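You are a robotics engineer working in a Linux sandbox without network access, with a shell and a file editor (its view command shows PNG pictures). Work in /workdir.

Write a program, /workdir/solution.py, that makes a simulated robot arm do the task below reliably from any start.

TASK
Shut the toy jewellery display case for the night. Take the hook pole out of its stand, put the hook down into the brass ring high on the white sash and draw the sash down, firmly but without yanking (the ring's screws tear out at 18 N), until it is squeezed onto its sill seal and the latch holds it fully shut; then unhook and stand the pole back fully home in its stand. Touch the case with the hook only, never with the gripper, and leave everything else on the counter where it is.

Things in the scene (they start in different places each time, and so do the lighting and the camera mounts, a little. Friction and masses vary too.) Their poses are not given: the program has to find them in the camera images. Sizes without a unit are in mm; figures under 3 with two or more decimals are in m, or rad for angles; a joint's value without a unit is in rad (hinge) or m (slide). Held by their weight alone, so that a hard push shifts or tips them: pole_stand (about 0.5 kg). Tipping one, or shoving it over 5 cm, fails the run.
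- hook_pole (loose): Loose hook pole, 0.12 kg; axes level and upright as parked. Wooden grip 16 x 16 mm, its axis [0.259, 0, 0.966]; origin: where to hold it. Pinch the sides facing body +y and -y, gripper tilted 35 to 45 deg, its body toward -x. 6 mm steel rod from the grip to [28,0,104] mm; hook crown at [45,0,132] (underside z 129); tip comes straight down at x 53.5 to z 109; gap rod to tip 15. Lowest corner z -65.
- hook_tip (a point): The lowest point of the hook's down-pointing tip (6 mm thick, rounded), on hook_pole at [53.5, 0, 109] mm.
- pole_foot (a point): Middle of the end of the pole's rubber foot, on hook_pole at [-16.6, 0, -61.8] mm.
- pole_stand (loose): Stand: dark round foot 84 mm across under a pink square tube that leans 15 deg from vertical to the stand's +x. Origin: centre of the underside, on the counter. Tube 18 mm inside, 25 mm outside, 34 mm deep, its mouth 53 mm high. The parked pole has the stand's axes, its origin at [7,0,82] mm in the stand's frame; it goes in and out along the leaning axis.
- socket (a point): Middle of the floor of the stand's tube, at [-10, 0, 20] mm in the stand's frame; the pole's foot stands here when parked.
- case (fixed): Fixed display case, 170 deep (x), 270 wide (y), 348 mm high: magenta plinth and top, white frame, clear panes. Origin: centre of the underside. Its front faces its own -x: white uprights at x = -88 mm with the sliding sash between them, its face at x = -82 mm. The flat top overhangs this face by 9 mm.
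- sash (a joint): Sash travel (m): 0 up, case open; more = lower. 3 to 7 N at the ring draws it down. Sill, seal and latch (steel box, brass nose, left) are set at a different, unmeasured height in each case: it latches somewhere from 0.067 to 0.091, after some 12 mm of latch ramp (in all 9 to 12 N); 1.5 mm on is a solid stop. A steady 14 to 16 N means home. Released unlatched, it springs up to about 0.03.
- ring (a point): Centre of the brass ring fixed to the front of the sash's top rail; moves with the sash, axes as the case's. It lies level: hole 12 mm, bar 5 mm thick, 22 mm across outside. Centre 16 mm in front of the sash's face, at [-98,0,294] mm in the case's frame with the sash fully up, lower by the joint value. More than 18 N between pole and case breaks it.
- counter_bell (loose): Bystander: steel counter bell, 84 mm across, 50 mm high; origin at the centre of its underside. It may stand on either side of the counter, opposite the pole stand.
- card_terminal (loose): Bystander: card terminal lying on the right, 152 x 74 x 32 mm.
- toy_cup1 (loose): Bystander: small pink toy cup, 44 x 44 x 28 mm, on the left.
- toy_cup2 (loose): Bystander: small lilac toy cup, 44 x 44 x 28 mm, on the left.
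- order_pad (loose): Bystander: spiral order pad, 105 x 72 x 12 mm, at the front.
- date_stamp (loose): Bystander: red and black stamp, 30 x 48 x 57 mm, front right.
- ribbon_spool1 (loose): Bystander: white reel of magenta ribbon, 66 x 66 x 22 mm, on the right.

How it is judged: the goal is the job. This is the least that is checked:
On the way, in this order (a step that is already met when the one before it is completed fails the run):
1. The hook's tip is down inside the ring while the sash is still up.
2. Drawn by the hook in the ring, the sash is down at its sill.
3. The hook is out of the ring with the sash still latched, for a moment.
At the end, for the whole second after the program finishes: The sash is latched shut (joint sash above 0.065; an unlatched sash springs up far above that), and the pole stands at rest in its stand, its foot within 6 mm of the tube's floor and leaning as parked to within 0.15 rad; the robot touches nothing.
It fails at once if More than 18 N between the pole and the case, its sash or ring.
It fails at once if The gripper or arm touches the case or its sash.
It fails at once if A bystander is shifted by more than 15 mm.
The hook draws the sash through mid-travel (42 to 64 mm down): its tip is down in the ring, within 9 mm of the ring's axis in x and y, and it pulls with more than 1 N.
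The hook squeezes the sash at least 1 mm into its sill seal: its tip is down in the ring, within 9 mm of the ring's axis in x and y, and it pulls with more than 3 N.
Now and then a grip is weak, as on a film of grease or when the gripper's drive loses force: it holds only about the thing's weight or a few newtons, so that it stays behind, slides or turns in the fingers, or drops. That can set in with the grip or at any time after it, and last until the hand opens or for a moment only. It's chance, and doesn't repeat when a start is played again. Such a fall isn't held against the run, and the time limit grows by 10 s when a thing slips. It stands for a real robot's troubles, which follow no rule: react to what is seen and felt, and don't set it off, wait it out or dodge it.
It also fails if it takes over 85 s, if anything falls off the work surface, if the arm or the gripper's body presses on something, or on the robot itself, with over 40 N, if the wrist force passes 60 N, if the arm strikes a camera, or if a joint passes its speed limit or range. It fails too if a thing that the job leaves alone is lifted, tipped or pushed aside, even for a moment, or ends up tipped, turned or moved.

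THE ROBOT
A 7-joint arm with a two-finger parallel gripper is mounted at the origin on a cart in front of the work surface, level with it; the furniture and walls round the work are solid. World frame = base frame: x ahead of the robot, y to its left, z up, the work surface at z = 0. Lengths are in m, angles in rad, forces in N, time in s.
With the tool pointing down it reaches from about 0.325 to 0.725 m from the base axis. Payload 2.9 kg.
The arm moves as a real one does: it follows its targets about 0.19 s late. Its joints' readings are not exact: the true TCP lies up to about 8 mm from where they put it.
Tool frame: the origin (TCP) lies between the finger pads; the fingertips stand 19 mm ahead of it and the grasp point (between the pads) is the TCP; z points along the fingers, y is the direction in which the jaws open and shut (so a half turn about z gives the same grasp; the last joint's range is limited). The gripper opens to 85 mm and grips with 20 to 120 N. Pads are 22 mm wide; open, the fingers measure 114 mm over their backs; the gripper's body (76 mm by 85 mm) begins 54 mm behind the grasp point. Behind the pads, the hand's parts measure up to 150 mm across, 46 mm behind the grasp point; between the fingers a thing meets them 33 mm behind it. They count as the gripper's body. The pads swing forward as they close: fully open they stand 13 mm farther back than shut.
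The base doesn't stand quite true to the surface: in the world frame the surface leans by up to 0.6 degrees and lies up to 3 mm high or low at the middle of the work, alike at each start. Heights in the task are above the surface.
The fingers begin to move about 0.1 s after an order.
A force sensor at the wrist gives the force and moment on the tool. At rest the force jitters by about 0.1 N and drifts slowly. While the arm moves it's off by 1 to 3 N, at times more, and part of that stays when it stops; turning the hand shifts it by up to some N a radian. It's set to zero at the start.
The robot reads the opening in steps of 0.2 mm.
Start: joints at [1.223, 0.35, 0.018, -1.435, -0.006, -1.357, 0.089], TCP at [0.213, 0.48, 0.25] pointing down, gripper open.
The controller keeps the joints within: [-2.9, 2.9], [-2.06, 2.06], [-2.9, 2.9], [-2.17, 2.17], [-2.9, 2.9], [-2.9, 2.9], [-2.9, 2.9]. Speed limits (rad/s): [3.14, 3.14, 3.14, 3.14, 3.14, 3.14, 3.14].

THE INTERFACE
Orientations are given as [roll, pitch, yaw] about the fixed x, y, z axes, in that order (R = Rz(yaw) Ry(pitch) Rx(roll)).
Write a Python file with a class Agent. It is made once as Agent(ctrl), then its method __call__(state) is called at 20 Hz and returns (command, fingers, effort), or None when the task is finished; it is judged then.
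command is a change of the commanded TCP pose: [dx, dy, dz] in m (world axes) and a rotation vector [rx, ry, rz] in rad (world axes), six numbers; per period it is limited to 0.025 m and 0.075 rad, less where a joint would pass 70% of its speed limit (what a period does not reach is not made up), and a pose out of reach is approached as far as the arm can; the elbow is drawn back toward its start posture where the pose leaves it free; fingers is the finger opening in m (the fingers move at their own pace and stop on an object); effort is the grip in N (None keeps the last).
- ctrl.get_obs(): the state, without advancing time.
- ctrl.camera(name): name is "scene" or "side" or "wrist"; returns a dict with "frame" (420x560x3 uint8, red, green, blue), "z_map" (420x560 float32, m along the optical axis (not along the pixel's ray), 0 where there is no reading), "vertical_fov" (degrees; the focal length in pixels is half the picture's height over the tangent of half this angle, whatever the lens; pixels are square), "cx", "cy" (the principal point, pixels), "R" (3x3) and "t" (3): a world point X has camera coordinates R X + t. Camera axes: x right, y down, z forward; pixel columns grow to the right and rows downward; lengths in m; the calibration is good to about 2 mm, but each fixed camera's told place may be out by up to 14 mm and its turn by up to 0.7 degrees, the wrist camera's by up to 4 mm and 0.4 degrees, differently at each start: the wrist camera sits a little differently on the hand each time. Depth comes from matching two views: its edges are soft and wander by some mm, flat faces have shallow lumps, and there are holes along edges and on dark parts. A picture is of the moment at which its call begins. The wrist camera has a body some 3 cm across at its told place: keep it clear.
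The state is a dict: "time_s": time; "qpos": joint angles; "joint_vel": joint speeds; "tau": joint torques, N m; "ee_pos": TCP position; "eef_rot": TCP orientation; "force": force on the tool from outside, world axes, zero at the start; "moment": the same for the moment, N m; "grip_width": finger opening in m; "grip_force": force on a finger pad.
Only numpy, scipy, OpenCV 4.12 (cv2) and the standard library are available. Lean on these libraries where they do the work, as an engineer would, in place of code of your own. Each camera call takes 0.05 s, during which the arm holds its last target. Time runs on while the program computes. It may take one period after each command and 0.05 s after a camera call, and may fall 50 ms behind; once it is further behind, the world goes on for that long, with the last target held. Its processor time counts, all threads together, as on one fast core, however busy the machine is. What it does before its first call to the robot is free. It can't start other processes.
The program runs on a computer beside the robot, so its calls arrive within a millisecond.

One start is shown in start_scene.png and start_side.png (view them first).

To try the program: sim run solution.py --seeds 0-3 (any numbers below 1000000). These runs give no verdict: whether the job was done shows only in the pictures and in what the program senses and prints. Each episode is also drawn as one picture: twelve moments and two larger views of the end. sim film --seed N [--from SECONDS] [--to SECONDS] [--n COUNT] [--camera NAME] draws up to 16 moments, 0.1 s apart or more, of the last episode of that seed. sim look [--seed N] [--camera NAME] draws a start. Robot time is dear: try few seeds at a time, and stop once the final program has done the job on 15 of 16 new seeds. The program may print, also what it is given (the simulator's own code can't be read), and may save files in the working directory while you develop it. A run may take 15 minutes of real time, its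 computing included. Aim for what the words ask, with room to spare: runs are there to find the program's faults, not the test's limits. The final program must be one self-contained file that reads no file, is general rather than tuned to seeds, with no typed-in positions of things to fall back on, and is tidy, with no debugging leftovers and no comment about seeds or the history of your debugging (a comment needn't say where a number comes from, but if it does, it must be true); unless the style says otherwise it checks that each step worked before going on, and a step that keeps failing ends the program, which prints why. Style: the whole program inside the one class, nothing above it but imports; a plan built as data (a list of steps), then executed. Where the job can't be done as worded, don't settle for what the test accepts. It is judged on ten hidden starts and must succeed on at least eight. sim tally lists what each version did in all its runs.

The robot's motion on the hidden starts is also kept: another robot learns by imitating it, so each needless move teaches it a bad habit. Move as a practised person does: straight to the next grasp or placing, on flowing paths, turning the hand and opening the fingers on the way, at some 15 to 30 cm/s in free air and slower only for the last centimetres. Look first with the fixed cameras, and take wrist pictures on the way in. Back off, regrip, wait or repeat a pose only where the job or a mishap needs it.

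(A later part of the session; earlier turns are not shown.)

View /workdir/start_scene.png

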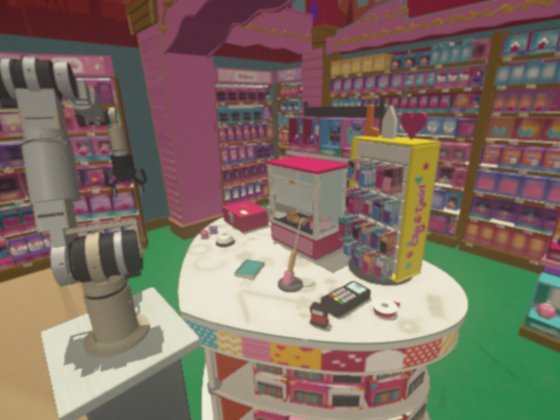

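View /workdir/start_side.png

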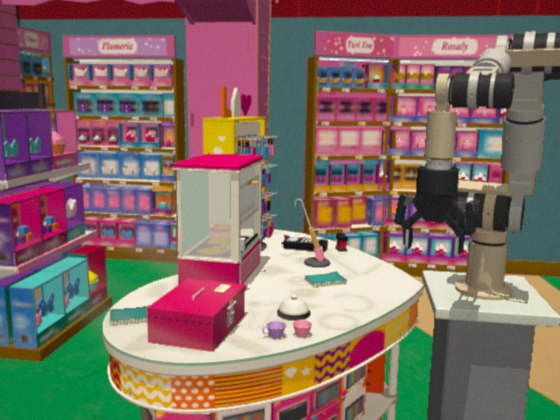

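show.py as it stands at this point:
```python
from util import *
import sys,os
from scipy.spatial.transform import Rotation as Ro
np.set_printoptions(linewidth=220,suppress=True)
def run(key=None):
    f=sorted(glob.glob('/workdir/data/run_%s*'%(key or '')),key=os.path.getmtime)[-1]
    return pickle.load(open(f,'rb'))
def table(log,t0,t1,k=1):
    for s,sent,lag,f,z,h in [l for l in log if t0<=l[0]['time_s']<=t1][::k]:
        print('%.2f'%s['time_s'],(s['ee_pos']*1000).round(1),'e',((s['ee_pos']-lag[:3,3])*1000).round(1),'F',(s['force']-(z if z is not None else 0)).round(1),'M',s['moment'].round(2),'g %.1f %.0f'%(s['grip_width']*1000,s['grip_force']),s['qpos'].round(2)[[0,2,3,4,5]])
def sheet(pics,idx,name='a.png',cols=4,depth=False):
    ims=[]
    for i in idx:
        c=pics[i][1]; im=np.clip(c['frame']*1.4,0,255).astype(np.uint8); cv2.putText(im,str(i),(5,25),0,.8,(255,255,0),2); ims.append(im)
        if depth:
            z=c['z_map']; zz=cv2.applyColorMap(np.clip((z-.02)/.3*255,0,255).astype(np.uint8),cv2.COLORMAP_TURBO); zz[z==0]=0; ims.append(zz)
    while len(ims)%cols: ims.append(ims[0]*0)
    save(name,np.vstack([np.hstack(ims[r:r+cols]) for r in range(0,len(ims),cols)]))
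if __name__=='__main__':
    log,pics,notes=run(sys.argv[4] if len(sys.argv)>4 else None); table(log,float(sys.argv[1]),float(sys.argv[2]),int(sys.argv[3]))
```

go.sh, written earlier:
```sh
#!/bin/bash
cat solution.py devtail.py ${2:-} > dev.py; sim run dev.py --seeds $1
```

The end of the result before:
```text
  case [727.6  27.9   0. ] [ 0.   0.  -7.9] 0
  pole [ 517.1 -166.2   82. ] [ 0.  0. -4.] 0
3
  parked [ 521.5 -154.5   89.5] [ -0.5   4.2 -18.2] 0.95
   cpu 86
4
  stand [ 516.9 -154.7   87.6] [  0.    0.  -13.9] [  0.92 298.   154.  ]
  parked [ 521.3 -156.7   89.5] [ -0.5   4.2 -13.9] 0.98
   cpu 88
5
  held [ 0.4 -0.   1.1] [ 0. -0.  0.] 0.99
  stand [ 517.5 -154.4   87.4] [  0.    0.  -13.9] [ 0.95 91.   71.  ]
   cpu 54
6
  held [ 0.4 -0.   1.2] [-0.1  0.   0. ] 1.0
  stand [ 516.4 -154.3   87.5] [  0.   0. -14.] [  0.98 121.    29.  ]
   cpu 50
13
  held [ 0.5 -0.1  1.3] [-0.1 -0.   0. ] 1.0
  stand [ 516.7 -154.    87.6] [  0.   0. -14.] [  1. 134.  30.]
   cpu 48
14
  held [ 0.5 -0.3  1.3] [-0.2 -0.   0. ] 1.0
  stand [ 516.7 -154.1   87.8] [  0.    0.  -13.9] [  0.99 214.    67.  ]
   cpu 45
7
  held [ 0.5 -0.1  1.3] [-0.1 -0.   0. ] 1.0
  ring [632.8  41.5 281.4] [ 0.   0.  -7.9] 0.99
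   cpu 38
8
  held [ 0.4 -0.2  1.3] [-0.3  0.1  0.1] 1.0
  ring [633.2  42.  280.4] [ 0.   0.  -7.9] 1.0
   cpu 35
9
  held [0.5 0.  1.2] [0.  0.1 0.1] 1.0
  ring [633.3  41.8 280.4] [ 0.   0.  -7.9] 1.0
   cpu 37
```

```bash
cd /workdir; ./go.sh 0,5
```

```text
seed 0: ran (21.56 s, 0.21 s of it while the program computed)
  peaks (forces smoothed over 0.04 s; joint_speed as a share of its limit): {'wrist_N': 12.56, 'joint_speed': 0.35}
  printed:
    0.23 case [727.6  27.9   0. ] [ 0.   0.  -7.9] 0 pic 2 cpu 11
    0.23 pole [ 517.1 -166.2   82. ] [ 0.  0. -4.] 0 pic 2 cpu 11
    3.33 parked [ 520.4 -156.3   88. ] [ -0.4   4.2 -13.9] 0.94 pic 3 cpu 71
    3.73 stand [ 517.  -154.8   87.8] [  0.    0.  -14.1] [  0.92 293.   155.  ] pic 4 cpu 47
    3.73 parked [ 521.3 -157.1   89.5] [ -0.6   4.2 -14. ] 0.98 pic 4 cpu 71
    5.22 held [ 0.4 -0.1 -0.7] [0.1 0.3 0. ] 1.0 pic 5 cpu 43
    5.72 held [ 0.4 -0.4 -0.8] [-0.2  0.1  0.1] 1.0 pic 6 cpu 31
    6.83 held [ 0.5 -0.  -0.5] [0.2 0.1 0.1] 1.0 pic 7 cpu 23
    6.83 ring [633.   41.9 280.6] [ 0.   0.  -7.9] 1.0 pic 7 cpu 35
    7.22 held [ 0.5 -0.5 -0.6] [ 0.  -0.   0.1] 0.99 pic 8 cpu 23
    7.22 ring [633.2  42.3 279.8] [ 0.   0.  -7.9] 1.0 pic 8 cpu 35
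    8.43 tip [-0.6 -0.7  0.9] [-0.   0.1 -0.1] 0 pic 8 cpu 78
    8.47 tip [-0.3 -1.4 -0.2] [ 0.   0.1 -0.2] 0 pic 8 cpu 80
    8.53 tip [-0.2 -1.1 -1.3] [ 0.   0.  -0.1] 0 pic 8 cpu 83
    13.82 home [633.2  42.3 221.8] [ 0.   0.  -7.9] 0.07 pic 8 cpu 270
    15.18 held [ 0.5 -0.4 -0.6] [0.  0.1 0.2] 1.0 pic 9 cpu 23
    16.57 held [ 0.4 -0.4 -0.7] [0.  0.1 0.3] 1.0 pic 10 cpu 23
    16.57 stand [ 516.2 -155.4   88. ] [  0.    0.  -14.2] [  0.99 175.    57.  ] pic 10 cpu 47
    16.88 stand [ 516.  -155.7   87.8] [  0.    0.  -14.4] [  0.95 209.    75.  ] pic 11 cpu 35
    17.62 foot [ 0.2  0.6 -0. ] [ 0. -0.  0.] 0 pic 11 cpu 64
    17.68 foot [ 0.1  0.5 -0. ] [ 0. -0.  0.] 0 pic 11 cpu 67
    17.73 foot [ 0.1  0.5 -0. ] [ 0. -0.  0.] 0 pic 11 cpu 71
    19.02 touch 0.0017
    20.12 stand [ 515.6 -155.5   87.4] [  0.    0.  -14.8] [  0.9 305.  189. ] pic 12 cpu 83
    20.12 parked [ 520.2 -156.7   88.9] [ -1.    4.1 -14.7] 1.0 pic 12 cpu 103
    saved c6fd47a643
seed 5: ran (20.89 s, 0.19 s of it while the program computed)
  peaks (forces smoothed over 0.04 s; joint_speed as a share of its limit): {'wrist_N': 12.35, 'joint_speed': 0.31}
  printed:
    0.23 case [735.4  77.9   0. ] [ 0.   0.  -3.4] 0 pic 2 cpu 7
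    0.23 pole [474.2 298.6  82. ] [ 0.   0.  -1.7] 0 pic 2 cpu 7
    2.03 parked [478.3 302.   85.1] [-0.3  4.7 -8.2] 0.99 pic 3 cpu 55
    2.48 stand [473.8 304.1  83. ] [ 0.   0.  -7.8] [  0.83 258.   150.  ] pic 4 cpu 62
    2.48 parked [478.5 302.2  85.2] [ 0.1  4.5 -7.8] 1.0 pic 4 cpu 74
    3.98 held [ 1.7 -0.6  0.9] [-0.2  0.   0. ] 0.99 pic 5 cpu 31
    4.48 held [ 0.  -0.6 -0.7] [-0.2  0.2  0.1] 0.99 pic 6 cpu 27
    5.58 held [ 0.1 -0.  -0.6] [0.2 0.2 0.1] 1.0 pic 7 cpu 27
    5.98 held [ 0.  -0.1 -0.7] [0.  0.2 0.1] 1.0 pic 8 cpu 23
    5.98 ring [646.5  81.3 290.7] [ 0.   0.  -3.4] 1.0 pic 8 cpu 35
    7.18 tip [-0.8  0.9  0.4] [0.  0.1 0.1] 0 pic 8 cpu 80
    7.23 tip [-1.   1.  -1.3] [0.  0.2 0.1] 0 pic 8 cpu 81
    13.23 home [646.5  81.3 220.9] [ 0.   0.  -3.4] 0.07 pic 8 cpu 298
    14.63 held [ 0.  -0.5 -0.8] [-0.1  0.2  0.2] 1.0 pic 9 cpu 27
    16.08 held [-0.  -0.5 -0.9] [-0.1  0.2  0.3] 0.99 pic 10 cpu 19
    16.38 stand [472.3 303.8  83. ] [ 0.   0.  -7.8] [ 0.97 31.    4.  ] pic 11 cpu 23
    17.08 foot [-1.3  1.7  0.3] [-0.1 -0.   0.3] 0 pic 11 cpu 51
    17.13 foot [-1.4  1.8  0.4] [-0.1 -0.   0.3] 0 pic 11 cpu 53
    17.18 foot [-1.4  1.8  0.4] [-0.1 -0.   0.3] 0 pic 11 cpu 55
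    18.43 touch 0.0021
    19.53 stand [470.4 305.1  81.4] [ 0.   0.  -6.6] [  0.82 219.   166.  ] pic 12 cpu 47
    19.53 parked [476.  303.3  84.2] [ 0.5  4.7 -6.6] 1.0 pic 12 cpu 63
    saved 0e87a5811f
seed 0 drawn, picture: /workdir/pics/film_17_0.png
seed 5 drawn, picture: /workdir/pics/film_17_5.png
2 run
```

```bash
cd /workdir; python3 show.py 3.0 4.8 2 0e87; python3 show.py 6.3 19 2 0e87; python3 -c "
from show import *
log,pics,notes=run('0e87'); sheet(pics,range(3,13))"
```

View /workdir/a.png

```text
3.03 [473.7 305.5 101.4] e [-1.9  3.  -1.7] F [ 0.6 -0.6 -0.1] M [ 0.02  0.34 -0.01] g 44.9 0 [ 1.22 -0.46 -1.89 -0.47 -0.48]
3.13 [476.  302.7  94.9] e [-1.5  0.4 -2.1] F [-0.1 -0.8  0.1] M [ 0.03  0.34 -0.01] g 44.9 0 [ 1.22 -0.47 -1.9  -0.48 -0.46]
3.23 [478.8 300.4  91.4] e [ 0.2 -1.8 -1.8] F [ 0.6 -0.5  0.2] M [ 0.01  0.33 -0.02] g 44.9 0 [ 1.22 -0.47 -1.9  -0.48 -0.45]
3.33 [481.2 297.8  90.1] e [ 2.  -4.3 -0.9] F [-0.3 -0.4  0.5] M [0.03 0.35 0.  ] g 44.9 0 [ 1.21 -0.47 -1.9  -0.48 -0.44]
3.43 [481.3 298.2  89.8] e [ 1.8 -3.9 -0.2] F [-0.1 -0.4 -0.1] M [ 0.04  0.33 -0.  ] g 44.9 0 [ 1.21 -0.48 -1.9  -0.48 -0.44]
3.53 [479.7 301.2  89.2] e [-0.  -0.8 -0.3] F [-0.  -0.3 -0.4] M [ 0.02  0.35 -0.  ] g 31.7 0 [ 1.22 -0.48 -1.9  -0.48 -0.44]
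3.63 [478.4 303.   88.7] e [-1.4  1.  -0.5] F [-0.3  0.3  0.4] M [-0.19  0.31 -0.18] g 16.8 2 [ 1.23 -0.48 -1.9  -0.48 -0.44]
3.73 [478.2 303.2  88.8] e [-1.6  1.2 -0.2] F [0.3 0.2 2.7] M [0.04 0.11 0.03] g 14.7 98 [ 1.23 -0.48 -1.9  -0.47 -0.44]
3.83 [478.1 302.8  88.5] e [-1.8  0.7 -0.5] F [-0.1 -0.7  4.1] M [-0.06 -0.08 -0.02] g 14.7 98 [ 1.23 -0.48 -1.9  -0.47 -0.44]
3.93 [478.2 302.7  88.1] e [-1.7  0.7 -0.8] F [-0.4 -0.7  1.3] M [ 0.02  0.29 -0.01] g 15.9 11 [ 1.23 -0.48 -1.9  -0.47 -0.44]
4.08 [479.1 302.4  88.5] e [-0.9  0.3 -1.8] F [ 0.1  0.3 -0.7] M [0.14 0.43 0.04] g 15.9 7 [ 1.23 -0.48 -1.9  -0.46 -0.44]
4.18 [480.5 300.6  91.3] e [ 0.2 -1.7 -2.6] F [-0.7  0.3 -2.1] M [ 0.19  0.71 -0.01] g 14.7 98 [ 1.24 -0.5  -1.9  -0.46 -0.44]
4.28 [483.1 299.3  98.1] e [ 2.3 -3.2 -2. ] F [-0.6  0.2 -1.5] M [0.17 0.63 0.03] g 14.7 98 [ 1.26 -0.52 -1.9  -0.48 -0.44]
4.38 [484.1 301.  107. ] e [ 2.6 -1.9 -1.1] F [ 0.9 -0.6 -0.8] M [ 0.05  0.49 -0.  ] g 14.7 98 [ 1.29 -0.55 -1.9  -0.5  -0.44]
4.53 [482.5 304.1 120.6] e [-0.7  1.2 -0.1] F [-0.2 -0.5 -1. ] M [ 0.05  0.5  -0.01] g 14.7 98 [ 1.32 -0.57 -1.9  -0.51 -0.45]
4.63 [481.1 304.8 130.4] e [-3.   3.1 -2.3] F [ 0.7 -0.1 -2.7] M [ 0.05  0.57 -0.02] g 14.7 98 [ 1.33 -0.58 -1.89 -0.51 -0.47]
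4.73 [482.8 304.6 147.9] e [-2.1  6.8 -0.4] F [-0.4  2.4 -1.8] M [0.15 0.58 0.06] g 14.7 98 [ 1.33 -0.58 -1.88 -0.51 -0.49]
6.33 [573.   89.3 218. ] e [-0.3  2.  -1.6] F [-0.3 -0.1 -1.6] M [0.04 0.55 0.01] g 14.7 98 [ 0.74 -0.45 -1.88 -0.26 -0.43]
6.43 [579.8  85.9 213.8] e [ 0.4 -0.5 -0.9] F [ 0.2  0.1 -1.7] M [0.05 0.54 0.01] g 14.7 98 [ 0.71 -0.44 -1.87 -0.25 -0.42]
6.53 [585.8  82.3 209.5] e [ 1.2 -3.5 -0.9] F [ 1.1 -1.2 -2.1] M [-0.04  0.48 -0.06] g 14.7 98 [ 0.68 -0.43 -1.86 -0.24 -0.41]
6.63 [589.4  83.8 205.6] e [ 0.9 -1.5 -1.1] F [ 0.6 -0.1 -1.7] M [-0.    0.53 -0.01] g 14.7 98 [ 0.67 -0.42 -1.86 -0.23 -0.4 ]
6.73 [591.3  86.  202.6] e [ 0.4  1.  -0.8] F [ 0.  -0.6 -1.1] M [ 0.01  0.52 -0.02] g 14.7 98 [ 0.67 -0.41 -1.86 -0.23 -0.4 ]
6.83 [592.8  86.5 200.4] e [0.4 1.7 0.1] F [-0.1 -0.1 -0.1] M [ 0.01  0.54 -0.01] g 14.7 98 [ 0.66 -0.41 -1.86 -0.23 -0.39]
6.93 [594.7  86.2 198.5] e [1.5 1.5 1.8] F [-0.3  0.1 -0.3] M [ 0.01  0.54 -0.02] g 14.7 98 [ 0.66 -0.41 -1.86 -0.23 -0.38]
7.03 [595.6  86.3 195.1] e [1.9 1.7 1.9] F [0.3 0.2 0. ] M [ 0.01  0.52 -0.  ] g 14.7 98 [ 0.66 -0.41 -1.86 -0.23 -0.37]
7.13 [593.7  85.7 189.1] e [-0.2  1.1 -0.8] F [-0.7 -0.2 -0. ] M [ 0.01  0.55 -0.02] g 14.7 98 [ 0.66 -0.41 -1.87 -0.23 -0.36]
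7.23 [592.8  85.7 185.1] e [-1.1  1.1 -1.8] F [-0.5 -0.  -0. ] M [-0.    0.57 -0.01] g 14.7 98 [ 0.66 -0.41 -1.87 -0.23 -0.35]
7.33 [593.2  86.  182.7] e [-0.8  1.3 -1.2] F [-0.7  0.3  0.2] M [0.01 0.55 0.01] g 14.7 98 [ 0.66 -0.41 -1.88 -0.23 -0.34]
7.43 [593.7  84.7 180.7] e [-0.3  0.  -0.4] F [-0.3  0.   0.4] M [0.01 0.54 0.  ] g 14.7 98 [ 0.66 -0.41 -1.88 -0.23 -0.34]
7.53 [593.9  83.2 178. ] e [-0.1 -1.4 -0.2] F [-0.3  0.1  0.3] M [ 0.01  0.53 -0.03] g 14.7 98 [ 0.66 -0.42 -1.88 -0.23 -0.33]
7.63 [593.8  83.  175. ] e [-0.2 -1.6 -0.4] F [-0.3  0.  -0. ] M [ 0.01  0.54 -0.  ] g 14.7 98 [ 0.66 -0.42 -1.89 -0.23 -0.32]
7.73 [593.8  83.6 172.2] e [-0.3 -1.  -0.4] F [-0.3  0.2 -0.1] M [-0.    0.55 -0.01] g 14.7 98 [ 0.66 -0.42 -1.89 -0.22 -0.31]
7.83 [594.9  84.8 170.7] e [0.8 0.1 1. ] F [0.8 0.2 3.4] M [-0.02  0.02 -0.  ] g 14.7 98 [ 0.66 -0.42 -1.89 -0.22 -0.3 ]
7.93 [595.1  85.2 168.1] e [1.  0.5 1.6] F [ 1.8 -0.1  3.8] M [-0.03 -0.03  0.01] g 14.7 98 [ 0.67 -0.42 -1.89 -0.22 -0.3 ]
8.03 [594.8  85.4 164.1] e [0.7 0.7 1.3] F [2.8 0.4 3.9] M [-0.03 -0.09 -0.02] g 14.7 98 [ 0.67 -0.42 -1.9  -0.22 -0.29]
8.13 [594.6  85.3 160. ] e [0.4 0.7 0.9] F [ 2.7 -0.   4.4] M [-0.02 -0.1  -0.06] g 14.7 98 [ 0.67 -0.43 -1.9  -0.22 -0.28]
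8.23 [594.5  85.2 155.8] e [0.2 0.6 0.5] F [ 2.9 -0.4  4.2] M [-0.05 -0.14 -0.09] g 14.7 98 [ 0.67 -0.43 -1.9  -0.21 -0.27]
8.33 [594.5  85.2 151.6] e [-0.   0.6  0.3] F [ 2.7 -0.5  4.8] M [-0.04 -0.16 -0.13] g 14.7 98 [ 0.67 -0.43 -1.91 -0.21 -0.26]
8.43 [594.6  85.2 147.4] e [-0.2  0.6  0.1] F [ 2.6 -0.9  4.8] M [-0.04 -0.18 -0.15] g 14.7 98 [ 0.67 -0.43 -1.91 -0.2  -0.25]
8.53 [594.8  85.3 143.3] e [-0.2  0.7  0. ] F [ 2.  -0.7  4.9] M [-0.03 -0.19 -0.15] g 14.7 98 [ 0.67 -0.43 -1.91 -0.2  -0.24]
8.63 [594.9  85.4 139.3] e [-0.3  0.9 -0. ] F [ 1.9 -0.3  5.1] M [-0.05 -0.21 -0.14] g 14.7 98 [ 0.67 -0.44 -1.91 -0.19 -0.23]
8.73 [595.1  85.4 135.3] e [-0.3  1.  -0. ] F [ 2.2 -0.8  5.2] M [-0.04 -0.23 -0.13] g 14.7 98 [ 0.67 -0.44 -1.92 -0.19 -0.22]
8.83 [595.3  85.5 131.3] e [-0.3  1.1 -0. ] F [ 1.6 -0.6  5.8] M [-0.04 -0.24 -0.13] g 14.7 98 [ 0.67 -0.44 -1.92 -0.18 -0.21]
8.93 [595.4  85.5 127.3] e [-0.3  1.1 -0.4] F [ 1.3 -0.7  5.8] M [-0.05 -0.25 -0.12] g 14.7 98 [ 0.67 -0.44 -1.92 -0.18 -0.2 ]
9.03 [595.3  85.4 124.5] e [-0.5  1.1 -1.3] F [ 1.1 -0.5  4.9] M [-0.04 -0.2  -0.08] g 14.7 98 [ 0.68 -0.44 -1.92 -0.17 -0.19]
9.13 [595.3  85.4 123.8] e [-0.6  1.1 -0.8] F [1.5 0.2 5.6] M [-0.02 -0.27 -0.06] g 14.7 98 [ 0.68 -0.44 -1.92 -0.17 -0.19]
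9.23 [595.3  85.3 123. ] e [-0.7  1.1 -0.6] F [1.6 0.1 5.7] M [-0.02 -0.29 -0.03] g 14.7 98 [ 0.68 -0.45 -1.92 -0.16 -0.19]
9.33 [595.2  85.3 121.9] e [-0.9  1.1 -0.6] F [2.  0.3 6.1] M [-0.01 -0.29 -0.01] g 14.7 98 [ 0.68 -0.45 -1.92 -0.15 -0.18]
9.43 [595.2  85.2 120.7] e [-1.   1.  -0.8] F [1.7 0.3 5.7] M [-0.02 -0.29  0.  ] g 14.7 98 [ 0.68 -0.45 -1.92 -0.15 -0.18]
9.53 [595.1  85.  119.6] e [-1.1  0.8 -0.9] F [ 1.8 -0.1  5.7] M [-0.04 -0.3  -0.  ] g 14.7 98 [ 0.68 -0.45 -1.92 -0.14 -0.18]
9.63 [595.1  84.9 118.4] e [-1.3  0.6 -1. ] F [2.  0.2 6.1] M [-0.01 -0.31  0.01] g 14.7 98 [ 0.68 -0.45 -1.92 -0.14 -0.18]
9.73 [595.1  84.8 117.3] e [-1.4  0.5 -1.1] F [2.2 0.3 6. ] M [-0.02 -0.32  0.  ] g 14.7 98 [ 0.68 -0.45 -1.92 -0.13 -0.18]
9.83 [595.   84.7 116.1] e [-1.6  0.4 -1.3] F [1.9 0.4 6.1] M [-0.02 -0.32  0.01] g 14.7 98 [ 0.68 -0.45 -1.92 -0.13 -0.17]
9.93 [595.5  84.9 115.4] e [-1.3  0.6 -1. ] F [0.9 0.4 5.8] M [-0.03 -0.3  -0.01] g 14.7 98 [ 0.68 -0.45 -1.92 -0.12 -0.17]
10.03 [595.8  85.  114.6] e [-1.1  0.7 -0.8] F [0.3 0.1 5.9] M [-0.03 -0.29 -0.02] g 14.7 98 [ 0.68 -0.46 -1.92 -0.12 -0.17]
10.13 [596.   85.1 113.6] e [-0.9  0.8 -0.6] F [0.2 0.4 5.8] M [-0.04 -0.29 -0.02] g 14.7 98 [ 0.68 -0.46 -1.92 -0.11 -0.17]
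10.23 [596.2  85.1 112.7] e [-0.8  0.8 -0.5] F [0.  0.2 5.6] M [-0.03 -0.28 -0.02] g 14.7 98 [ 0.68 -0.46 -1.92 -0.11 -0.16]
10.33 [596.3  85.2 111.7] e [-0.6  0.9 -0.4] F [-0.3  0.2  5.9] M [-0.04 -0.29 -0.02] g 14.7 98 [ 0.68 -0.46 -1.92 -0.1  -0.16]
10.43 [596.8  85.3 111.1] e [-0.2  1.   0. ] F [-1.   0.6  7.2] M [-0.05 -0.46 -0.01] g 14.7 99 [ 0.69 -0.46 -1.92 -0.1  -0.16]
10.53 [597.5  85.6 110.8] e [0.5 1.2 0.6] F [-1.6  0.7  8. ] M [-0.04 -0.56 -0.  ] g 14.7 99 [ 0.69 -0.46 -1.92 -0.09 -0.16]
10.63 [597.8  85.8 110.2] e [0.8 1.5 0.9] F [-1.8  0.5  8.2] M [-0.05 -0.58 -0.02] g 14.7 99 [ 0.69 -0.46 -1.92 -0.09 -0.15]
10.73 [597.8  85.8 109.6] e [1.  1.5 1.1] F [-1.6  0.4  8.7] M [-0.07 -0.62 -0.02] g 14.7 99 [ 0.69 -0.46 -1.92 -0.08 -0.15]
10.83 [597.9  85.9 109.1] e [1.1 1.5 1.2] F [-1.6  0.4  8.9] M [-0.05 -0.66 -0.01] g 14.7 99 [ 0.69 -0.46 -1.92 -0.08 -0.15]
10.93 [597.9  85.9 108.5] e [1.2 1.5 1.4] F [-1.6  0.3  9.2] M [-0.07 -0.68 -0.01] g 14.7 99 [ 0.69 -0.46 -1.92 -0.07 -0.15]
11.03 [597.9  85.9 108. ] e [1.3 1.5 1.5] F [-1.5  0.4  9.6] M [-0.07 -0.71 -0.02] g 14.7 99 [ 0.69 -0.47 -1.92 -0.07 -0.15]
11.13 [597.9  86.  107.5] e [1.4 1.5 1.6] F [-1.1  0.3  9.4] M [-0.07 -0.73 -0.02] g 14.7 99 [ 0.69 -0.47 -1.92 -0.06 -0.14]
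11.23 [598.  86. 107.] e [1.5 1.5 1.7] F [-0.9  0.2  9.5] M [-0.08 -0.77 -0.02] g 14.7 99 [ 0.69 -0.47 -1.92 -0.06 -0.14]
11.33 [598.   86.  106.5] e [1.6 1.5 1.8] F [-0.7  0.1  9.6] M [-0.08 -0.81 -0.02] g 14.7 99 [ 0.69 -0.47 -1.92 -0.06 -0.14]
11.43 [598.1  86.  106. ] e [1.7 1.5 1.9] F [-1.1  0.2  9.9] M [-0.08 -0.82 -0.02] g 14.7 99 [ 0.69 -0.47 -1.92 -0.05 -0.14]
11.53 [598.1  86.  105.5] e [1.8 1.5 2. ] F [-0.9  0.3 10.1] M [-0.08 -0.84 -0.02] g 14.7 99 [ 0.69 -0.47 -1.92 -0.05 -0.14]
11.63 [598.1  86.  105. ] e [1.9 1.5 2.1] F [-0.8  0.6 10.3] M [-0.07 -0.88 -0.02] g 14.7 99 [ 0.69 -0.47 -1.92 -0.04 -0.14]
11.73 [598.2  86.  104.5] e [1.9 1.5 2.2] F [-1.   0.3 10.5] M [-0.08 -0.9  -0.01] g 14.7 99 [ 0.69 -0.47 -1.92 -0.04 -0.14]
11.83 [598.2  86.1 104.1] e [2.  1.5 2.2] F [-1.3  0.4 10.4] M [-0.09 -0.87  0.  ] g 14.7 99 [ 0.69 -0.47 -1.92 -0.04 -0.14]
11.93 [597.8  86.1 103.2] e [1.7 1.5 1.8] F [-0.8  0.2  8.3] M [-0.07 -0.59 -0.01] g 14.7 99 [ 0.7  -0.47 -1.92 -0.03 -0.14]
12.03 [597.3  86.1 102. ] e [1.2 1.6 1.3] F [-0.2  0.1  7.2] M [-0.06 -0.41 -0.02] g 14.7 99 [ 0.7  -0.47 -1.92 -0.03 -0.14]
12.13 [597.3  86.3 101. ] e [1.2 1.7 1.2] F [0.4 0.3 6.8] M [-0.04 -0.4  -0.02] g 14.7 99 [ 0.7  -0.47 -1.92 -0.02 -0.13]
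12.23 [596.6  86.   99.3] e [0.5 1.4 0.5] F [0.7 0.8 6.1] M [-0.   -0.3   0.01] g 14.7 98 [ 0.7  -0.47 -1.92 -0.02 -0.14]
12.33 [597.4  86.2  99. ] e [1.2 1.6 1.3] F [-1.3  0.3  7.9] M [-0.06 -0.5  -0.02] g 14.7 99 [ 0.7  -0.47 -1.92 -0.02 -0.13]
12.43 [598.1  86.5  98.7] e [2.  1.9 1.9] F [-1.4  0.4  9.2] M [-0.07 -0.73 -0.01] g 14.7 99 [ 0.7  -0.47 -1.92 -0.01 -0.13]
12.53 [598.2  86.3  98.3] e [2.2 1.7 2.1] F [-1.6  0.2  9.6] M [-0.08 -0.77  0.  ] g 14.7 99 [ 0.7  -0.47 -1.92 -0.01 -0.12]
12.63 [598.3  86.3  97.9] e [2.3 1.7 2.3] F [-1.5  0.1 10.2] M [-0.09 -0.83 -0.02] g 14.7 99 [ 0.7  -0.47 -1.92 -0.01 -0.12]
12.73 [598.3  86.3  97.5] e [2.4 1.7 2.5] F [-1.4  0.2 10.5] M [-0.09 -0.89 -0.01] g 14.7 99 [ 0.7  -0.47 -1.92 -0.   -0.12]
12.83 [598.4  86.3  97.2] e [2.5 1.7 2.6] F [-1.2  0.2 11. ] M [-0.08 -0.93 -0.  ] g 14.7 99 [ 0.7  -0.48 -1.92  0.   -0.12]
12.93 [598.5  86.3  97. ] e [2.7 1.7 2.9] F [-1.   0.2 11.9] M [-0.09 -1.09 -0.01] g 14.7 99 [ 0.7  -0.48 -1.92  0.   -0.12]
13.03 [598.6  86.2  96.9] e [2.9 1.6 3.1] F [-0.9  0.2 12.9] M [-0.1  -1.22 -0.01] g 14.7 99 [ 0.7  -0.48 -1.92  0.01 -0.12]
13.13 [598.7  86.1  96.9] e [3.  1.5 3.3] F [-0.7  0.3 13.4] M [-0.12 -1.32  0.02] g 14.7 99 [ 0.7  -0.48 -1.92  0.01 -0.12]
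13.23 [598.7  86.   96.8] e [3.  1.4 3.4] F [-0.5  0.2 13.9] M [-0.13 -1.41  0.  ] g 14.7 99 [ 0.7  -0.48 -1.92  0.01 -0.12]
13.33 [598.7  86.   96.9] e [3.  1.4 2.8] F [-0.6  0.1 12.6] M [-0.12 -1.2  -0.02] g 14.7 99 [ 0.7  -0.48 -1.92  0.02 -0.12]
13.43 [598.4  86.   97. ] e [2.8 1.4 1.1] F [-0.4  0.  12.1] M [-0.11 -1.11 -0.01] g 14.7 99 [ 0.7  -0.48 -1.91  0.02 -0.12]
13.53 [597.3  85.5  97.3] e [ 1.7  0.8 -1.1] F [0.6 0.1 9.8] M [-0.08 -0.87  0.01] g 14.7 99 [ 0.7  -0.48 -1.91  0.02 -0.13]
13.63 [595.3  84.9  98.8] e [-0.4  0.3 -2.6] F [2.4 0.  5.2] M [-0.05 -0.31 -0.  ] g 14.7 98 [ 0.7  -0.48 -1.91  0.02 -0.14]
13.73 [592.7  84.3 101.2] e [-3.  -0.4 -3.4] F [ 0.4 -0.4  0.4] M [-0.02  0.45 -0.01] g 14.7 98 [ 0.71 -0.49 -1.91  0.02 -0.16]
13.83 [593.1  84.6 106. ] e [-2.7 -0.1 -2. ] F [-0.4 -0.  -0.1] M [ 0.01  0.54 -0.01] g 14.7 98 [ 0.71 -0.49 -1.91  0.02 -0.17]
13.93 [596.   85.3 112.8] e [0.2 0.6 1.3] F [0.4 0.2 0.8] M [ 0.02  0.5  -0.  ] g 14.7 98 [ 0.71 -0.49 -1.9   0.02 -0.17]
14.03 [596.9  85.3 117.1] e [1.  0.7 2.1] F [-0.2  0.2  0.3] M [ 0.01  0.51 -0.01] g 14.7 98 [ 0.71 -0.5  -1.9   0.02 -0.18]
14.13 [596.2  85.1 119.7] e [0.3 0.4 1.2] F [-0.8  0.5  0.1] M [ 0.02  0.55 -0.  ] g 14.7 98 [ 0.72 -0.5  -1.89  0.02 -0.19]
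14.23 [595.9  84.9 122.7] e [0.1 0.2 0.8] F [0.2 0.4 0.2] M [ 0.02  0.54 -0.01] g 14.7 98 [ 0.72 -0.5  -1.89  0.01 -0.2 ]
14.33 [595.6  84.8 126.1] e [0.8 0.1 0.8] F [ 0.2  0.2 -0. ] M [ 0.01  0.53 -0.  ] g 14.7 98 [ 0.72 -0.51 -1.89  0.01 -0.21]
14.43 [594.4  85.3 130.9] e [2.6 0.5 1.2] F [ 0.3 -0.1 -0.5] M [-0.01  0.57 -0.02] g 14.7 98 [ 0.73 -0.51 -1.89  0.   -0.21]
14.53 [590.4  86.7 138.3] e [4.  1.5 3. ] F [0.1 0.8 0.7] M [0.03 0.48 0.02] g 14.7 98 [ 0.75 -0.53 -1.9  -0.   -0.22]
14.68 [575.8  86.5 145.8] e [-0.  -0.   1.7] F [-0.3  0.2  0.9] M [ 0.    0.53 -0.01] g 14.7 98 [ 0.8  -0.57 -1.92 -0.01 -0.24]
14.78 [567.4  88.6 151.1] e [-0.2 -3.3  1.1] F [-0.1 -1.4 -0.1] M [-0.06  0.54 -0.05] g 14.7 98 [ 0.85 -0.6  -1.93 -0.02 -0.25]
14.88 [559.6  99.8 156.7] e [-0.  -2.9  1.8] F [-0.5 -0.9 -0.6] M [-0.03  0.58 -0.06] g 14.7 98 [ 0.92 -0.65 -1.94 -0.03 -0.27]
14.98 [550.9 116.6 160. ] e [-1.4 -1.4  1.3] F [0.5 0.3 0.3] M [-0.03  0.57 -0.03] g 14.7 98 [ 1.   -0.69 -1.94 -0.03 -0.28]
15.08 [543.  135.5 160.6] e [-2.3 -0.4 -0.8] F [ 0.   1.3 -0.6] M [ 0.02  0.55 -0.02] g 14.7 98 [ 1.08 -0.74 -1.93 -0.04 -0.3 ]
15.18 [537.6 155.9 162.7] e [-1.   0.5 -0.6] F [-1.1  0.5  0.7] M [ 0.03  0.54 -0.  ] g 14.7 98 [ 1.16 -0.77 -1.91 -0.04 -0.33]
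15.28 [531.9 176.2 164.6] e [-0.2  0.5  0.2] F [-0.7 -0.4 -0.3] M [0.02 0.53 0.  ] g 14.7 98 [ 1.23 -0.8  -1.9  -0.04 -0.35]
15.38 [525.4 196.6 165.1] e [-0.1  0.3  0.5] F [ 0.2  0.3 -0.6] M [ 0.02  0.53 -0.01] g 14.7 98 [ 1.29 -0.82 -1.88 -0.04 -0.37]
15.48 [518.7 217.4 164.5] e [-0.3  0.2  0.4] F [-1.   0.4 -0. ] M [ 0.03  0.52 -0.02] g 14.7 98 [ 1.34 -0.84 -1.87 -0.05 -0.4 ]
15.58 [512.2 238.3 163.1] e [-0.3  0.3  0.3] F [-0.5  0.5 -0.5] M [ 0.05  0.52 -0.02] g 14.7 98 [ 1.38 -0.85 -1.84 -0.05 -0.42]
15.68 [505.9 259.2 161.1] e [-0.4  0.9  0.3] F [-0.3 -0.5 -0.4] M [ 0.04  0.54 -0.01] g 14.7 98 [ 1.42 -0.85 -1.82 -0.05 -0.45]
15.78 [499.4 279.  158.8] e [-1.4  3.5  0.7] F [ 0.2  0.4 -0.3] M [0.08 0.53 0.01] g 14.7 98 [ 1.45 -0.85 -1.8  -0.05 -0.47]
15.88 [494.1 294.4 156.6] e [-2.5  6.8  1.8] F [-0.9  2.5  0.4] M [0.22 0.57 0.12] g 14.7 98 [ 1.48 -0.85 -1.79 -0.06 -0.48]
15.98 [492.9 296.6 152.1] e [-0.7  1.8  1.2] F [-0.7 -0.5  0.2] M [ 0.03  0.54 -0.03] g 14.7 98 [ 1.48 -0.84 -1.78 -0.06 -0.48]
16.13 [492.2 301.  145.2] e [1.5 1.2 0.2] F [0.2 0.6 0.5] M [0.1  0.5  0.03] g 14.7 98 [ 1.47 -0.83 -1.79 -0.07 -0.47]
16.23 [490.8 301.1 140.5] e [ 1.4 -0.2 -0.8] F [-0.2  0.6 -0.5] M [ 0.06  0.54 -0.01] g 14.7 98 [ 1.47 -0.83 -1.79 -0.08 -0.47]
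16.33 [489.2 300.  136.4] e [ 1.3 -2.3 -0.1] F [-0.2 -0.1  0.1] M [ 0.04  0.52 -0.03] g 14.7 98 [ 1.47 -0.82 -1.8  -0.08 -0.46]
16.48 [488.1 300.  132.7] e [ 1.  -2.6 -1.1] F [ 0.4 -0.1  0.4] M [ 0.05  0.51 -0.04] g 14.7 98 [ 1.47 -0.82 -1.81 -0.09 -0.45]
16.58 [487.5 300.5 130.6] e [ 1.3 -2.2 -0.9] F [ 0.3  0.5 -0.3] M [ 0.08  0.52 -0.01] g 14.7 98 [ 1.47 -0.81 -1.81 -0.1  -0.44]
16.68 [486.6 300.7 128.6] e [ 1.3 -2.  -0.7] F [-0.2  0.4  0.3] M [ 0.09  0.53 -0.01] g 14.7 98 [ 1.47 -0.81 -1.82 -0.1  -0.44]
16.78 [485.6 300.8 126.7] e [ 1.1 -2.  -0.5] F [-0.7  0.1  0.5] M [ 0.04  0.54 -0.02] g 14.7 98 [ 1.47 -0.8  -1.82 -0.11 -0.44]
16.88 [484.  301.7 124.6] e [ 0.3 -1.1 -0.6] F [-0.4 -0.   0.1] M [ 0.05  0.54 -0.02] g 14.7 98 [ 1.48 -0.8  -1.83 -0.12 -0.43]
16.98 [482.3 303.8 122.8] e [-0.8  0.9 -0.6] F [0.  0.2 0.3] M [ 0.06  0.55 -0.01] g 14.7 98 [ 1.48 -0.8  -1.83 -0.12 -0.43]
17.08 [481.3 304.8 121.5] e [-1.3  2.  -0.4] F [-0.5  0.2  0.2] M [ 0.05  0.56 -0.01] g 14.7 98 [ 1.48 -0.79 -1.83 -0.13 -0.42]
17.18 [480.8 305.  120.2] e [-1.3  2.1 -0.2] F [-0.2  0.3  0.1] M [ 0.07  0.54 -0.01] g 14.7 98 [ 1.48 -0.79 -1.83 -0.13 -0.42]
17.28 [480.9 304.3 118.9] e [-0.8  1.4 -0.1] F [-0.4  0.3  1.4] M [0.06 0.44 0.  ] g 14.7 98 [ 1.48 -0.79 -1.84 -0.14 -0.42]
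17.38 [481.5 303.  117.6] e [ 0.1 -0.  -0. ] F [-0.5  0.4  0.3] M [ 0.06  0.55 -0.01] g 14.7 98 [ 1.47 -0.79 -1.84 -0.15 -0.41]
17.48 [481.3 301.9 115.8] e [ 0.3 -1.2 -0.5] F [-1.4 -0.1  0.2] M [ 0.06  0.7  -0.02] g 14.7 98 [ 1.47 -0.78 -1.84 -0.15 -0.41]
17.58 [480.9 302.5 114.5] e [ 0.4 -0.6  0. ] F [-0.8  0.2  0.2] M [ 0.06  0.6  -0.01] g 14.7 98 [ 1.47 -0.78 -1.85 -0.16 -0.41]
17.68 [480.3 302.9 112.4] e [ 0.5 -0.4  0.3] F [-1.2  0.3 -0.3] M [ 0.07  0.61 -0.01] g 14.7 98 [ 1.47 -0.78 -1.85 -0.16 -0.4 ]
17.78 [479.5 302.8 109.3] e [ 0.4 -0.5  0. ] F [-0.6  0.5 -0.5] M [ 0.05  0.59 -0.01] g 14.7 98 [ 1.47 -0.77 -1.85 -0.17 -0.39]
17.88 [478.6 302.7 105.9] e [ 0.4 -0.7 -0.2] F [-0.6 -0.1 -0.3] M [ 0.05  0.6  -0.03] g 14.7 98 [ 1.47 -0.77 -1.86 -0.17 -0.39]
17.98 [477.6 303.  102.7] e [ 0.3 -0.6 -0.2] F [ 0.   0.4 -0.5] M [ 0.06  0.52 -0.02] g 14.7 98 [ 1.47 -0.77 -1.86 -0.17 -0.38]
18.08 [476.6 303.6  99.5] e [ 0.1 -0.2 -0.1] F [ 0.1  0.  -0. ] M [ 0.03  0.54 -0.02] g 14.7 98 [ 1.47 -0.77 -1.87 -0.18 -0.37]
18.18 [475.4 304.1  96.2] e [-0.1  0.2 -0.1] F [-0.5  0.3  0.4] M [ 0.06  0.55 -0.01] g 14.7 98 [ 1.47 -0.76 -1.87 -0.18 -0.36]
18.28 [474.4 304.3  92.9] e [-0.4  0.4 -0.4] F [-0.8  0.3 -0.2] M [ 0.06  0.55 -0.01] g 14.7 98 [ 1.47 -0.76 -1.88 -0.18 -0.36]
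18.38 [473.8 304.3  90.6] e [-0.3  0.3 -0.4] F [-0.4  0.4  0.1] M [ 0.07  0.55 -0.01] g 14.7 98 [ 1.47 -0.76 -1.88 -0.18 -0.35]
18.48 [473.9 304.5  89.7] e [ 0.1  0.4 -0. ] F [-0.9 -0.   4.7] M [ 0.    0.34 -0.02] g 14.7 98 [ 1.47 -0.76 -1.88 -0.18 -0.35]
18.58 [473.7 304.8  89.2] e [-0.2  0.7 -0.8] F [-0.5  0.1  0.9] M [ 0.04  0.42 -0.02] g 20.7 0 [ 1.47 -0.76 -1.88 -0.19 -0.35]
18.68 [473.5 305.1  89. ] e [-0.5  1.1 -1.4] F [-0.7  0.5  1.5] M [0.05 0.39 0.01] g 35.4 0 [ 1.47 -0.76 -1.88 -0.19 -0.35]
18.78 [473.4 304.3  89.3] e [-0.6  0.2 -1.5] F [-0.2  0.3  1.3] M [ 0.04  0.38 -0.01] g 50.3 0 [ 1.47 -0.76 -1.88 -0.19 -0.35]
18.88 [473.6 303.5  91.5] e [ 0.4 -0.5 -1.3] F [-0.3  0.   1.6] M [ 0.03  0.35 -0.02] g 60.0 0 [ 1.47 -0.76 -1.88 -0.2  -0.35]
18.98 [471.9 304.   95.7] e [ 0.7  0.  -2.2] F [0.  0.5 0.7] M [ 0.03  0.4  -0.  ] g 60.0 0 [ 1.47 -0.76 -1.88 -0.2  -0.36]
```

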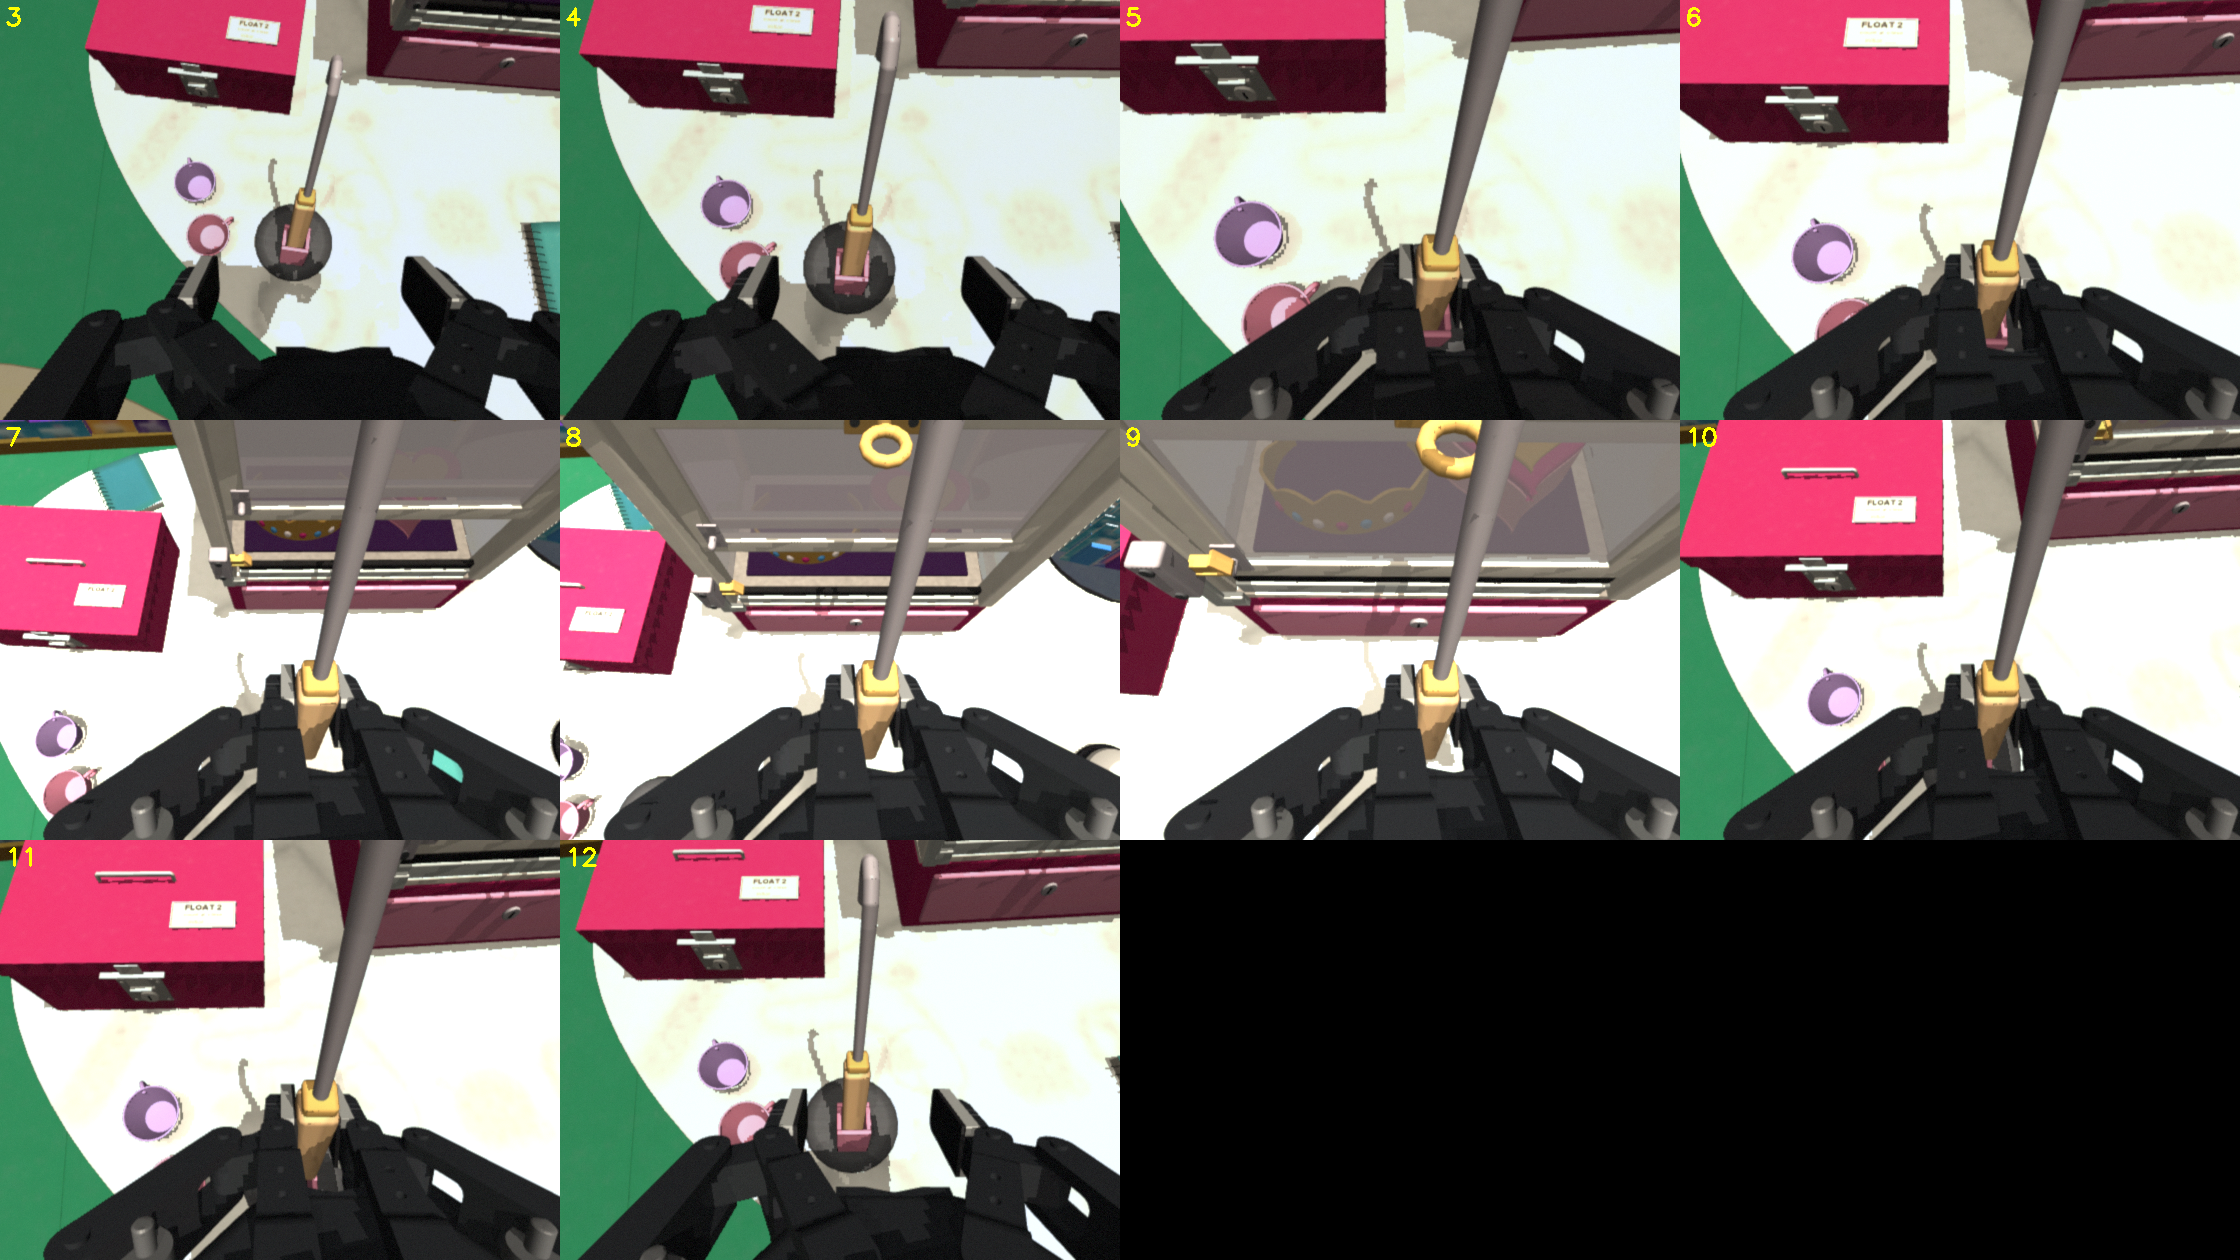

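```bash
cd /workdir; python3 - <<'E'
from show import *
for key,k,ring,yaw in (('0e87',8,(646.5,81.3),-3.4),('c6fd',8,(633.2,42.3),-7.9)):
    log,pics,notes=run(key); c=pics[k][1]; P=cloud(c).reshape(-1,3)*1000; z=c['z_map']
    ok=((z>0)&(cv2.morphologyEx(z,cv2.MORPH_GRADIENT,np.ones((3,3)))<.01)).ravel()
    Q=(P[ok]-[*ring,0])@Ro.from_euler('z',yaw,degrees=True).as_matrix()+[-98,0,0]
    for z0 in range(10,300,20):
        o=[]
        for y0,y1 in ((-150,-110),(-100,-40),(20,90),(90,115),(115,140),(140,175)):
            m=(Q[:,2]>z0)&(Q[:,2]<z0+20)&(Q[:,1]>y0)&(Q[:,1]<y1)&(Q[:,0]>-130)&(Q[:,0]<-50)
            o.append(np.percentile(Q[m,0],2) if m.sum()>10 else 0)
        print(z0,np.round(o))
E
```

```text
10 [0 0 0 0 0 0]
30 [-89. -88. -87. -86. -81.   0.]
50 [-89. -88. -87. -86. -82.   0.]
70 [-88. -88. -87. -87. -85.   0.]
90 [-87. -83. -83. -90. -90.   0.]
110 [-87. -80. -80. -81. -90.   0.]
130 [ -87.    0.    0.  -92. -101.    0.]
150 [ -87.    0.    0.    0. -102.    0.]
170 [-88. -82.   0.   0. -86.   0.]
190 [-88. -82. -81. -89. -87.   0.]
210 [-89. -80. -79. -83. -87.   0.]
230 [-89. -80. -80. -82. -88.   0.]
250 [-89. -81. -80. -82. -88.   0.]
270 [-84. -83. -82. -82. -88.   0.]
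290 [  0.   0. -83. -83. -88.   0.]
10 [0 0 0 0 0 0]
30 [-87. -88. -88. -88.   0.   0.]
50 [-88. -88. -88. -89. -84.   0.]
70 [-88. -88. -88. -88. -87.   0.]
90 [-87. -84. -83. -90. -91.   0.]
110 [-87. -81. -82. -90. -91.   0.]
130 [ -87.    0.    0.  -92. -102.    0.]
150 [ -88.    0.    0.  -93. -103.    0.]
170 [-88. -82. -82. -83. -87.   0.]
190 [-88. -80. -81. -89. -88.   0.]
210 [-88. -80. -80. -82. -88.   0.]
230 [-88. -80. -80. -83. -89.   0.]
250 [-89. -81. -80. -83. -89.   0.]
270 [-87. -83. -83. -83. -89.   0.]
290 [  0.   0.   0.   0. -89.   0.]
```

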